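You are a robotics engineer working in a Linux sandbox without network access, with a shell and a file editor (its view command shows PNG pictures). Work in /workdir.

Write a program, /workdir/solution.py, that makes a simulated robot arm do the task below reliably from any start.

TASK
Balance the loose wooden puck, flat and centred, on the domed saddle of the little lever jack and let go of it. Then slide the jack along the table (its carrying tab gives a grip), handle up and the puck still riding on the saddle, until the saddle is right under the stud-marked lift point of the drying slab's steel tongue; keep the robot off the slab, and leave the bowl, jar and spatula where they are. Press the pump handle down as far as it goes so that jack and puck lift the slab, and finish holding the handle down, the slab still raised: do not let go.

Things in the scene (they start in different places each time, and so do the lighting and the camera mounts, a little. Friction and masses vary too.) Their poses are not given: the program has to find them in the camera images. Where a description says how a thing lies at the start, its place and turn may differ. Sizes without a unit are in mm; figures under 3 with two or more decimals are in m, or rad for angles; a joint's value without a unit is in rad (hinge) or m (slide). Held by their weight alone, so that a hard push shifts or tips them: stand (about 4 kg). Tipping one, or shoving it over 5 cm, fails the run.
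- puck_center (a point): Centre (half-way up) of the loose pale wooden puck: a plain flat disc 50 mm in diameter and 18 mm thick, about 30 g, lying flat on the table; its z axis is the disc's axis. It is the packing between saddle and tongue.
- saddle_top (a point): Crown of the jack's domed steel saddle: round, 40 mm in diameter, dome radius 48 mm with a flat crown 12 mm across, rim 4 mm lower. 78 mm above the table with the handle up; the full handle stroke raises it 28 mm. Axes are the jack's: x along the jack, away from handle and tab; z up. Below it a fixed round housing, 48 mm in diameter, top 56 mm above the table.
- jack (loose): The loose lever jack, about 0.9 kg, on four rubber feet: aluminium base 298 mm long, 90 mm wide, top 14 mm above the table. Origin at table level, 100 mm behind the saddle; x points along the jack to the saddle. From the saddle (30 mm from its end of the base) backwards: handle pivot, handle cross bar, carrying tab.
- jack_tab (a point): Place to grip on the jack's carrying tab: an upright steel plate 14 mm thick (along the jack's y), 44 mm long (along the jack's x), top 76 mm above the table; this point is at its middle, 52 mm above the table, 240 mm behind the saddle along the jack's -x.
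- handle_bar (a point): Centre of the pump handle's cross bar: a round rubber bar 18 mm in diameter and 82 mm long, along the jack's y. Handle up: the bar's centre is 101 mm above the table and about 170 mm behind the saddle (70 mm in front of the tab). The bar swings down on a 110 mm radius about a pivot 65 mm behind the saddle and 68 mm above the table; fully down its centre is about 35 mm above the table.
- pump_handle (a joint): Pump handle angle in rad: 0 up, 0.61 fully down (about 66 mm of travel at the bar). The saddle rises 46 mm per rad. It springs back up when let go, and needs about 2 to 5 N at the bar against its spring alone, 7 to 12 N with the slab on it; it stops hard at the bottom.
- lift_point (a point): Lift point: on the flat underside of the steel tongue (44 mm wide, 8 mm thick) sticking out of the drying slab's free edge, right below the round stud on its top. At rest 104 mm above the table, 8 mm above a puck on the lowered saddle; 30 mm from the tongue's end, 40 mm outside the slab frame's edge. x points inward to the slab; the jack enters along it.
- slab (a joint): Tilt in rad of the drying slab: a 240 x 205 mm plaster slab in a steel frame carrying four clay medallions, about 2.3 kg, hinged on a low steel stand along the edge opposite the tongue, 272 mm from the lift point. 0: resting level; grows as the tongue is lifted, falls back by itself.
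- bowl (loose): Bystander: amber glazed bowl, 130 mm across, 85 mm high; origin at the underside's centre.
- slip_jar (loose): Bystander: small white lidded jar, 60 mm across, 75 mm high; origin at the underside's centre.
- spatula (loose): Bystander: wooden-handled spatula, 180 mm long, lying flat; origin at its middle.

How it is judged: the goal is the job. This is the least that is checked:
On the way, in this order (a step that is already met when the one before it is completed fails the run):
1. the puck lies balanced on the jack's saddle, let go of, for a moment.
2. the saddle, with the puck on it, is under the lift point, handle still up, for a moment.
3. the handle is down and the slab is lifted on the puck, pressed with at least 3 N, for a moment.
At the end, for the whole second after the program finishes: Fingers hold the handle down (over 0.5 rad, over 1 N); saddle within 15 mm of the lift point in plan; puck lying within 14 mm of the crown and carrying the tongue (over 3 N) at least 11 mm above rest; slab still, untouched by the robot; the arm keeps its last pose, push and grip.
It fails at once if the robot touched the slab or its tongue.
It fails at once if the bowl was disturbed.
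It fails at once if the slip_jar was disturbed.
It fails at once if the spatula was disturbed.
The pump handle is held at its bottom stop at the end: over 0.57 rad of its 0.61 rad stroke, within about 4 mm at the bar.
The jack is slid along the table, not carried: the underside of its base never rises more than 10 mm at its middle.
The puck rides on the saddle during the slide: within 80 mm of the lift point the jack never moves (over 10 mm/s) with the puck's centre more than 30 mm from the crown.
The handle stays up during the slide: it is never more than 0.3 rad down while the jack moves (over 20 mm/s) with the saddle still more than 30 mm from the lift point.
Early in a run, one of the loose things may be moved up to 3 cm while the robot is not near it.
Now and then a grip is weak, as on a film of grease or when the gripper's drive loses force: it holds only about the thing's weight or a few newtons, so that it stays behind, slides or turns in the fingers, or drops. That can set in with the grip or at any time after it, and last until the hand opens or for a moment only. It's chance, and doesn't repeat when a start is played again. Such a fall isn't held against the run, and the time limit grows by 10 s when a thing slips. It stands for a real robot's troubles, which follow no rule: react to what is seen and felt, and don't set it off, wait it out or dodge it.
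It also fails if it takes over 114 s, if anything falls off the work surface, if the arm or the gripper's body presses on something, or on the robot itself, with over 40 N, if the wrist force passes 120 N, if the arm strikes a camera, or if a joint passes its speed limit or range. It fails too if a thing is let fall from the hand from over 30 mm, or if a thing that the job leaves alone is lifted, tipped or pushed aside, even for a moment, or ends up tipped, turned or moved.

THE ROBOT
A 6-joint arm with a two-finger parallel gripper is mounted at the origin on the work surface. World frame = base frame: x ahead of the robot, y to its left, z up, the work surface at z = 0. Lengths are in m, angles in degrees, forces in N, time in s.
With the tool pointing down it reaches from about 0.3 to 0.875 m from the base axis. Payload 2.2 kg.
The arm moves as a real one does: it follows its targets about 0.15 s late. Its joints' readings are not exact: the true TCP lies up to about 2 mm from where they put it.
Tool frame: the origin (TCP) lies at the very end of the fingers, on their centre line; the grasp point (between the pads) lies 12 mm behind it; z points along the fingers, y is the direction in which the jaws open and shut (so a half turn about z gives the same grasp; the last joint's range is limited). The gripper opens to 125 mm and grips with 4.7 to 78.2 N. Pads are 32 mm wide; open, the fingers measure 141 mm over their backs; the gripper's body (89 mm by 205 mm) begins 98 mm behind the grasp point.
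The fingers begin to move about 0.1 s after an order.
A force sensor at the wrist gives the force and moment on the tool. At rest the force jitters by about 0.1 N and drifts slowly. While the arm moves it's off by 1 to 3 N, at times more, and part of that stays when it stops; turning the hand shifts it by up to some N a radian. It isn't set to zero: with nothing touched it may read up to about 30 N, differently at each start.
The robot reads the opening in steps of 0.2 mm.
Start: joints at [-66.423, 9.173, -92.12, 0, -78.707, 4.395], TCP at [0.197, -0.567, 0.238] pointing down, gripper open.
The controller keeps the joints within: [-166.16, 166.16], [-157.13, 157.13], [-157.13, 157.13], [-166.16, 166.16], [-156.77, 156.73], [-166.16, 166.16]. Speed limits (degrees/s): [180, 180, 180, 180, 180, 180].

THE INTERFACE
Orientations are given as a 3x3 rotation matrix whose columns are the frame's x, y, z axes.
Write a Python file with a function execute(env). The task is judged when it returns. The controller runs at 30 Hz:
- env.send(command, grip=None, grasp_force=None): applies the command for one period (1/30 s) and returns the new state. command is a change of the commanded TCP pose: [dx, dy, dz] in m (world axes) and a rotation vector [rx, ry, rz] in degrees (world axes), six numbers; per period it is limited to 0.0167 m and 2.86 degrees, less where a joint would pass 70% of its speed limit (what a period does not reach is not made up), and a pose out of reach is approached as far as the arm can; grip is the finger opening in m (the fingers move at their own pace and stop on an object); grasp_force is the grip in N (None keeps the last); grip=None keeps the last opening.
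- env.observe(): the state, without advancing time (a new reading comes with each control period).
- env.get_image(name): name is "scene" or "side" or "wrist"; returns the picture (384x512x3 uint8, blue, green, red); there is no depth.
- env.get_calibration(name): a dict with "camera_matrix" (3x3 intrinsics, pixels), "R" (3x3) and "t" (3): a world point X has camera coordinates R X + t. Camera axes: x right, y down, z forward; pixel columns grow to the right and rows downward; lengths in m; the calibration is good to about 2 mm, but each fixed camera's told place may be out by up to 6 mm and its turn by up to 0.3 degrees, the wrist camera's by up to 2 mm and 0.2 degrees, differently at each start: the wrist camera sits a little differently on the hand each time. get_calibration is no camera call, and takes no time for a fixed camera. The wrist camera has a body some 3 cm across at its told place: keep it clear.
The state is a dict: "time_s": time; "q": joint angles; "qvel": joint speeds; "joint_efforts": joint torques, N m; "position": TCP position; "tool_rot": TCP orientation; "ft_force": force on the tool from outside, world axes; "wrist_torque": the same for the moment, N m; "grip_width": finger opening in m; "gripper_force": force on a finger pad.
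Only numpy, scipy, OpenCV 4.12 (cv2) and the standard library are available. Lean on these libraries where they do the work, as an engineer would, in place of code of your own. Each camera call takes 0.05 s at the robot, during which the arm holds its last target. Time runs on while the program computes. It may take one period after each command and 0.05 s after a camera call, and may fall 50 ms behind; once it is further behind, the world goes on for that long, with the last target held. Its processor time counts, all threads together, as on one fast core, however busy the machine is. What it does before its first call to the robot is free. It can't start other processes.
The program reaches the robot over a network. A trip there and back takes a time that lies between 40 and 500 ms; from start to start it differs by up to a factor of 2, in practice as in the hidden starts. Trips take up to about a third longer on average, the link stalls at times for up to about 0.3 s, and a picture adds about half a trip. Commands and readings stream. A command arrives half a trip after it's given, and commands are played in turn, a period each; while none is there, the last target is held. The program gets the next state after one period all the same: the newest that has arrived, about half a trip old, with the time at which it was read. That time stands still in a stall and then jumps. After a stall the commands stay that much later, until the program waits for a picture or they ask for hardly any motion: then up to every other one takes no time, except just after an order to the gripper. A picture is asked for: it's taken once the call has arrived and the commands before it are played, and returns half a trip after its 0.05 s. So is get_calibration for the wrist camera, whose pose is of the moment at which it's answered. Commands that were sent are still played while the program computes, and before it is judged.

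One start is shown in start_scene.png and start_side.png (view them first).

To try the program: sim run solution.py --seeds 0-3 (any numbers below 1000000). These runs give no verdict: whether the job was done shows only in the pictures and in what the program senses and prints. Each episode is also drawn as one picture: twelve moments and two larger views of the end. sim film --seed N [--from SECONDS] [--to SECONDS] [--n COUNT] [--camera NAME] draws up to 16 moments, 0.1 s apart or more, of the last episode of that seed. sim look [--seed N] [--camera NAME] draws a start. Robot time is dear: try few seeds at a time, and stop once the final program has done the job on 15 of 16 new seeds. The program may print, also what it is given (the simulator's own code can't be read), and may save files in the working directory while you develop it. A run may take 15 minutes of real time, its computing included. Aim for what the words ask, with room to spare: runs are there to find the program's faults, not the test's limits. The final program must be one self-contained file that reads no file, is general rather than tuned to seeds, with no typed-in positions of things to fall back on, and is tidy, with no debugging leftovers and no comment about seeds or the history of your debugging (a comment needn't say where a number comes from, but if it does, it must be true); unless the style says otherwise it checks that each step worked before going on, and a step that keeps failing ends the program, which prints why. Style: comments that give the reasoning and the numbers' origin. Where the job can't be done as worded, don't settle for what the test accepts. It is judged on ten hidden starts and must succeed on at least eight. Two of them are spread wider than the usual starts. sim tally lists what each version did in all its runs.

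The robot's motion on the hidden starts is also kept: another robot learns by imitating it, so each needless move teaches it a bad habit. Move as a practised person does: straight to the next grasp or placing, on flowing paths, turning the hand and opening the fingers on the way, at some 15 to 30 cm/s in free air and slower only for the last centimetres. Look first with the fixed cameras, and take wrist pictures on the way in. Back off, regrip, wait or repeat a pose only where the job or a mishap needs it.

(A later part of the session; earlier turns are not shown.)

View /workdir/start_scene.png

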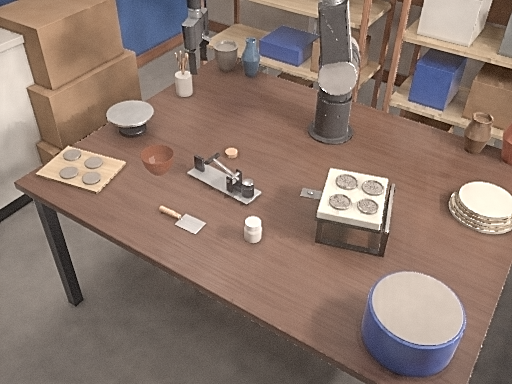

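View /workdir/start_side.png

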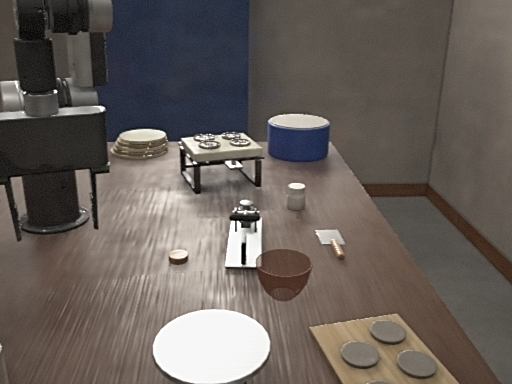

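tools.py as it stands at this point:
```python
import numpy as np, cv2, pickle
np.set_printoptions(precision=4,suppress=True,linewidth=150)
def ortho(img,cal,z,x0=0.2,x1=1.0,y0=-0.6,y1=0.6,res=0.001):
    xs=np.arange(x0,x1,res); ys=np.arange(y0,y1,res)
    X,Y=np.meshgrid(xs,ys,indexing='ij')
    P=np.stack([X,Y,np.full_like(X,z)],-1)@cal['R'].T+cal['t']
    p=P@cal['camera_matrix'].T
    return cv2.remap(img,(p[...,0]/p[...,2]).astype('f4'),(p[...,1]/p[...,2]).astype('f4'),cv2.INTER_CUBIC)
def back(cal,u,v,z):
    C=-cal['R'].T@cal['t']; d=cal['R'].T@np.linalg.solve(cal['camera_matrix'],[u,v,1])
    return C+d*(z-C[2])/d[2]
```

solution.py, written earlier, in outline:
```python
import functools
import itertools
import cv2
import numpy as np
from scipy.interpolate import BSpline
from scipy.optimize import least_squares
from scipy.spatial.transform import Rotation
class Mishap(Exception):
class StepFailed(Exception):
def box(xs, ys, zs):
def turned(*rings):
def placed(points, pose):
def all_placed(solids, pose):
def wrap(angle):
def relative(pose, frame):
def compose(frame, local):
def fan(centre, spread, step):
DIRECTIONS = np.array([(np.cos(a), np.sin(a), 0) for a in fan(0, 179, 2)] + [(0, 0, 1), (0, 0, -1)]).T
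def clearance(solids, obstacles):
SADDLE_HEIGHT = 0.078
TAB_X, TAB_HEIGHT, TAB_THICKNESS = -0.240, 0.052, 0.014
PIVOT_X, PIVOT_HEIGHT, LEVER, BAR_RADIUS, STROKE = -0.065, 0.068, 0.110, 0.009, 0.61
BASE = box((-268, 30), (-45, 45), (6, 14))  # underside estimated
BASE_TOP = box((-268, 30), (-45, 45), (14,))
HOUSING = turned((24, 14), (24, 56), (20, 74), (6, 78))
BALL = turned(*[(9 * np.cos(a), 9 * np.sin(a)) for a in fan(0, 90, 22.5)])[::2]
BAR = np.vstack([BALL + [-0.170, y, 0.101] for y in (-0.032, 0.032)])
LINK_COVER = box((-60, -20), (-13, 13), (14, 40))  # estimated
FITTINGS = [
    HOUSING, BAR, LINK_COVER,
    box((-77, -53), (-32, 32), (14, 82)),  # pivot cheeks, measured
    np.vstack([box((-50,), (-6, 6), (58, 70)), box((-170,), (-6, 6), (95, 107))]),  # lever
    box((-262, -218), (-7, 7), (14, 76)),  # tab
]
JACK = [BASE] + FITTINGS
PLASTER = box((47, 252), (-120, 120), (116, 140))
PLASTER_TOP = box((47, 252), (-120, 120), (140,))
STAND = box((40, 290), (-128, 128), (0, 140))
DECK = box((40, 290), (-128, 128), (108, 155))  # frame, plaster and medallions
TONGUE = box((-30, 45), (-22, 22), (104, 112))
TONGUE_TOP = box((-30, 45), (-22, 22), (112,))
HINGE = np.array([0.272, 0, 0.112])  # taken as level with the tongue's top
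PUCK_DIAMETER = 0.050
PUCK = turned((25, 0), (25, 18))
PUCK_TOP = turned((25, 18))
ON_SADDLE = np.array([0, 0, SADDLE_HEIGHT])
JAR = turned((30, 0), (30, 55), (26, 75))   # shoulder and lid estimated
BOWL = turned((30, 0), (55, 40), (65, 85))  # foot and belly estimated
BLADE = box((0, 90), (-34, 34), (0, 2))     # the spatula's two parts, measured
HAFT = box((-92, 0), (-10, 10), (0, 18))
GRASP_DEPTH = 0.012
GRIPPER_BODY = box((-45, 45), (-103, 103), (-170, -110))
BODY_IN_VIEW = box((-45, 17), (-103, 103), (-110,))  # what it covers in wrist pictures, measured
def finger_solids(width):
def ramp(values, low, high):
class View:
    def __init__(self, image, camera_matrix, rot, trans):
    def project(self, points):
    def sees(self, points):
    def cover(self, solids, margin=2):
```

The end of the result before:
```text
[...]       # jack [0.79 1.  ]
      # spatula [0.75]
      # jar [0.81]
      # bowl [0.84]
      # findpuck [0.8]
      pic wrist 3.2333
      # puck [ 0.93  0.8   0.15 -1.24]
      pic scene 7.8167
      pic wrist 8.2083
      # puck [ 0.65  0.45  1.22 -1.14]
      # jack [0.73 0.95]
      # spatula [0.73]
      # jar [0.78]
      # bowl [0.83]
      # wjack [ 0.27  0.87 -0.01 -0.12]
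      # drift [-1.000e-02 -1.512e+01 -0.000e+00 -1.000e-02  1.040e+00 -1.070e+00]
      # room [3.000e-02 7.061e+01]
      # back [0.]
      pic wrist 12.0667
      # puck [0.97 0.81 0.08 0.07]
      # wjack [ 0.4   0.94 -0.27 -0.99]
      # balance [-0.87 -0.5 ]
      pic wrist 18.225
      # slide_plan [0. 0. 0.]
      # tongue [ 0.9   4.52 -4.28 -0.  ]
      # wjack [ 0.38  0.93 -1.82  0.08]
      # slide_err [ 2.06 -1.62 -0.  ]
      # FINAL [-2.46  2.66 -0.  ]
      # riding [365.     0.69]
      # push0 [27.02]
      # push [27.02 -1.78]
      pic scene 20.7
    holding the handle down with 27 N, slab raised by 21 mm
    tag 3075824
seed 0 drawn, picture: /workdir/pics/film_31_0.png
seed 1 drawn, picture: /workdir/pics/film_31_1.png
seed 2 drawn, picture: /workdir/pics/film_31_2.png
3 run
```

View /workdir/pics/film_31_1.png

```bash
cd /workdir; cat > rep.py <<'E'
# replay the recorded pictures through the vision code
from solution import *
import solution
from tools import *
def load(tag):
    log,pics,cal=pickle.load(open(f'runs/{tag}.pkl','rb')); c,s=cal['wrist']
    mr=c['R']@s['tool_rot']; mt=c['R']@s['position']+c['t']; V=[]
    for n,im,st,i in pics:
        if n=='wrist':
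            R=mr@st['tool_rot'].T; v=View(im,c['camera_matrix'],R,mt-R@st['position'])
            v.hide([x@st['tool_rot'].T+st['position'] for x in finger_solids(st['grip_width'])+[BODY_IN_VIEW]],3)
        else: k=cal[n][0]; v=View(im,k['camera_matrix'],k['R'],k['t'])
        v.im=im; v.st=st; v.name=n; V.append(v)
    return V
def big(v,solids,S=4,box=None):
    im=cv2.resize(v.im,None,fx=S,fy=S,interpolation=cv2.INTER_CUBIC)
    for s in solids:
        p=cv2.convexHull(((v.project(s)+.5)*S*16-8).astype('i4')); cv2.polylines(im,[p],True,(0,255,0),1,cv2.LINE_AA,4)
    return im if box is None else im[box[0]*S:box[1]*S,box[2]*S:box[3]*S]
def hand(st): R=st['tool_rot']; return np.array([*st['position'][:2],np.arctan2(R[1,0],R[0,0])])
if __name__=='__main__':
    o=[];o2=[]
    for tag in (2891532,2817980,3075824):
        V=load(tag); w=[v for v in V if v.name=='wrist'][3]
        slab=compose(hand(w.st),(0.165,0,0)); slab=see_tongue(w,slab); w.hide(all_placed([TONGUE,DECK],slab),1); j=see_jack(w,slab,.04)
        o.append(big(w,all_placed([BASE_TOP,BAR,PUCK+ON_SADDLE],j)+all_placed([TONGUE_TOP],slab),5,(0,260,225,345)))
        s=Survey(V[0]); s=Survey(V[2],s); c=V[2].project(np.r_[(s.jack[:2]+s.slab[:2])/2,.05]).astype(int)
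        o2.append(big(V[2],[placed(BASE_TOP,s.jack)]+all_placed([TONGUE_TOP,PLASTER_TOP,PLASTER],s.slab),7,(c[1]-35,c[1]+45,c[0]-100,c[0]+120)))
    cv2.imwrite('m.png',np.hstack(o)); cv2.imwrite('m2.png',np.vstack(o2))
E
python3 rep.py
```

View /workdir/m.png

View /workdir/m2.png

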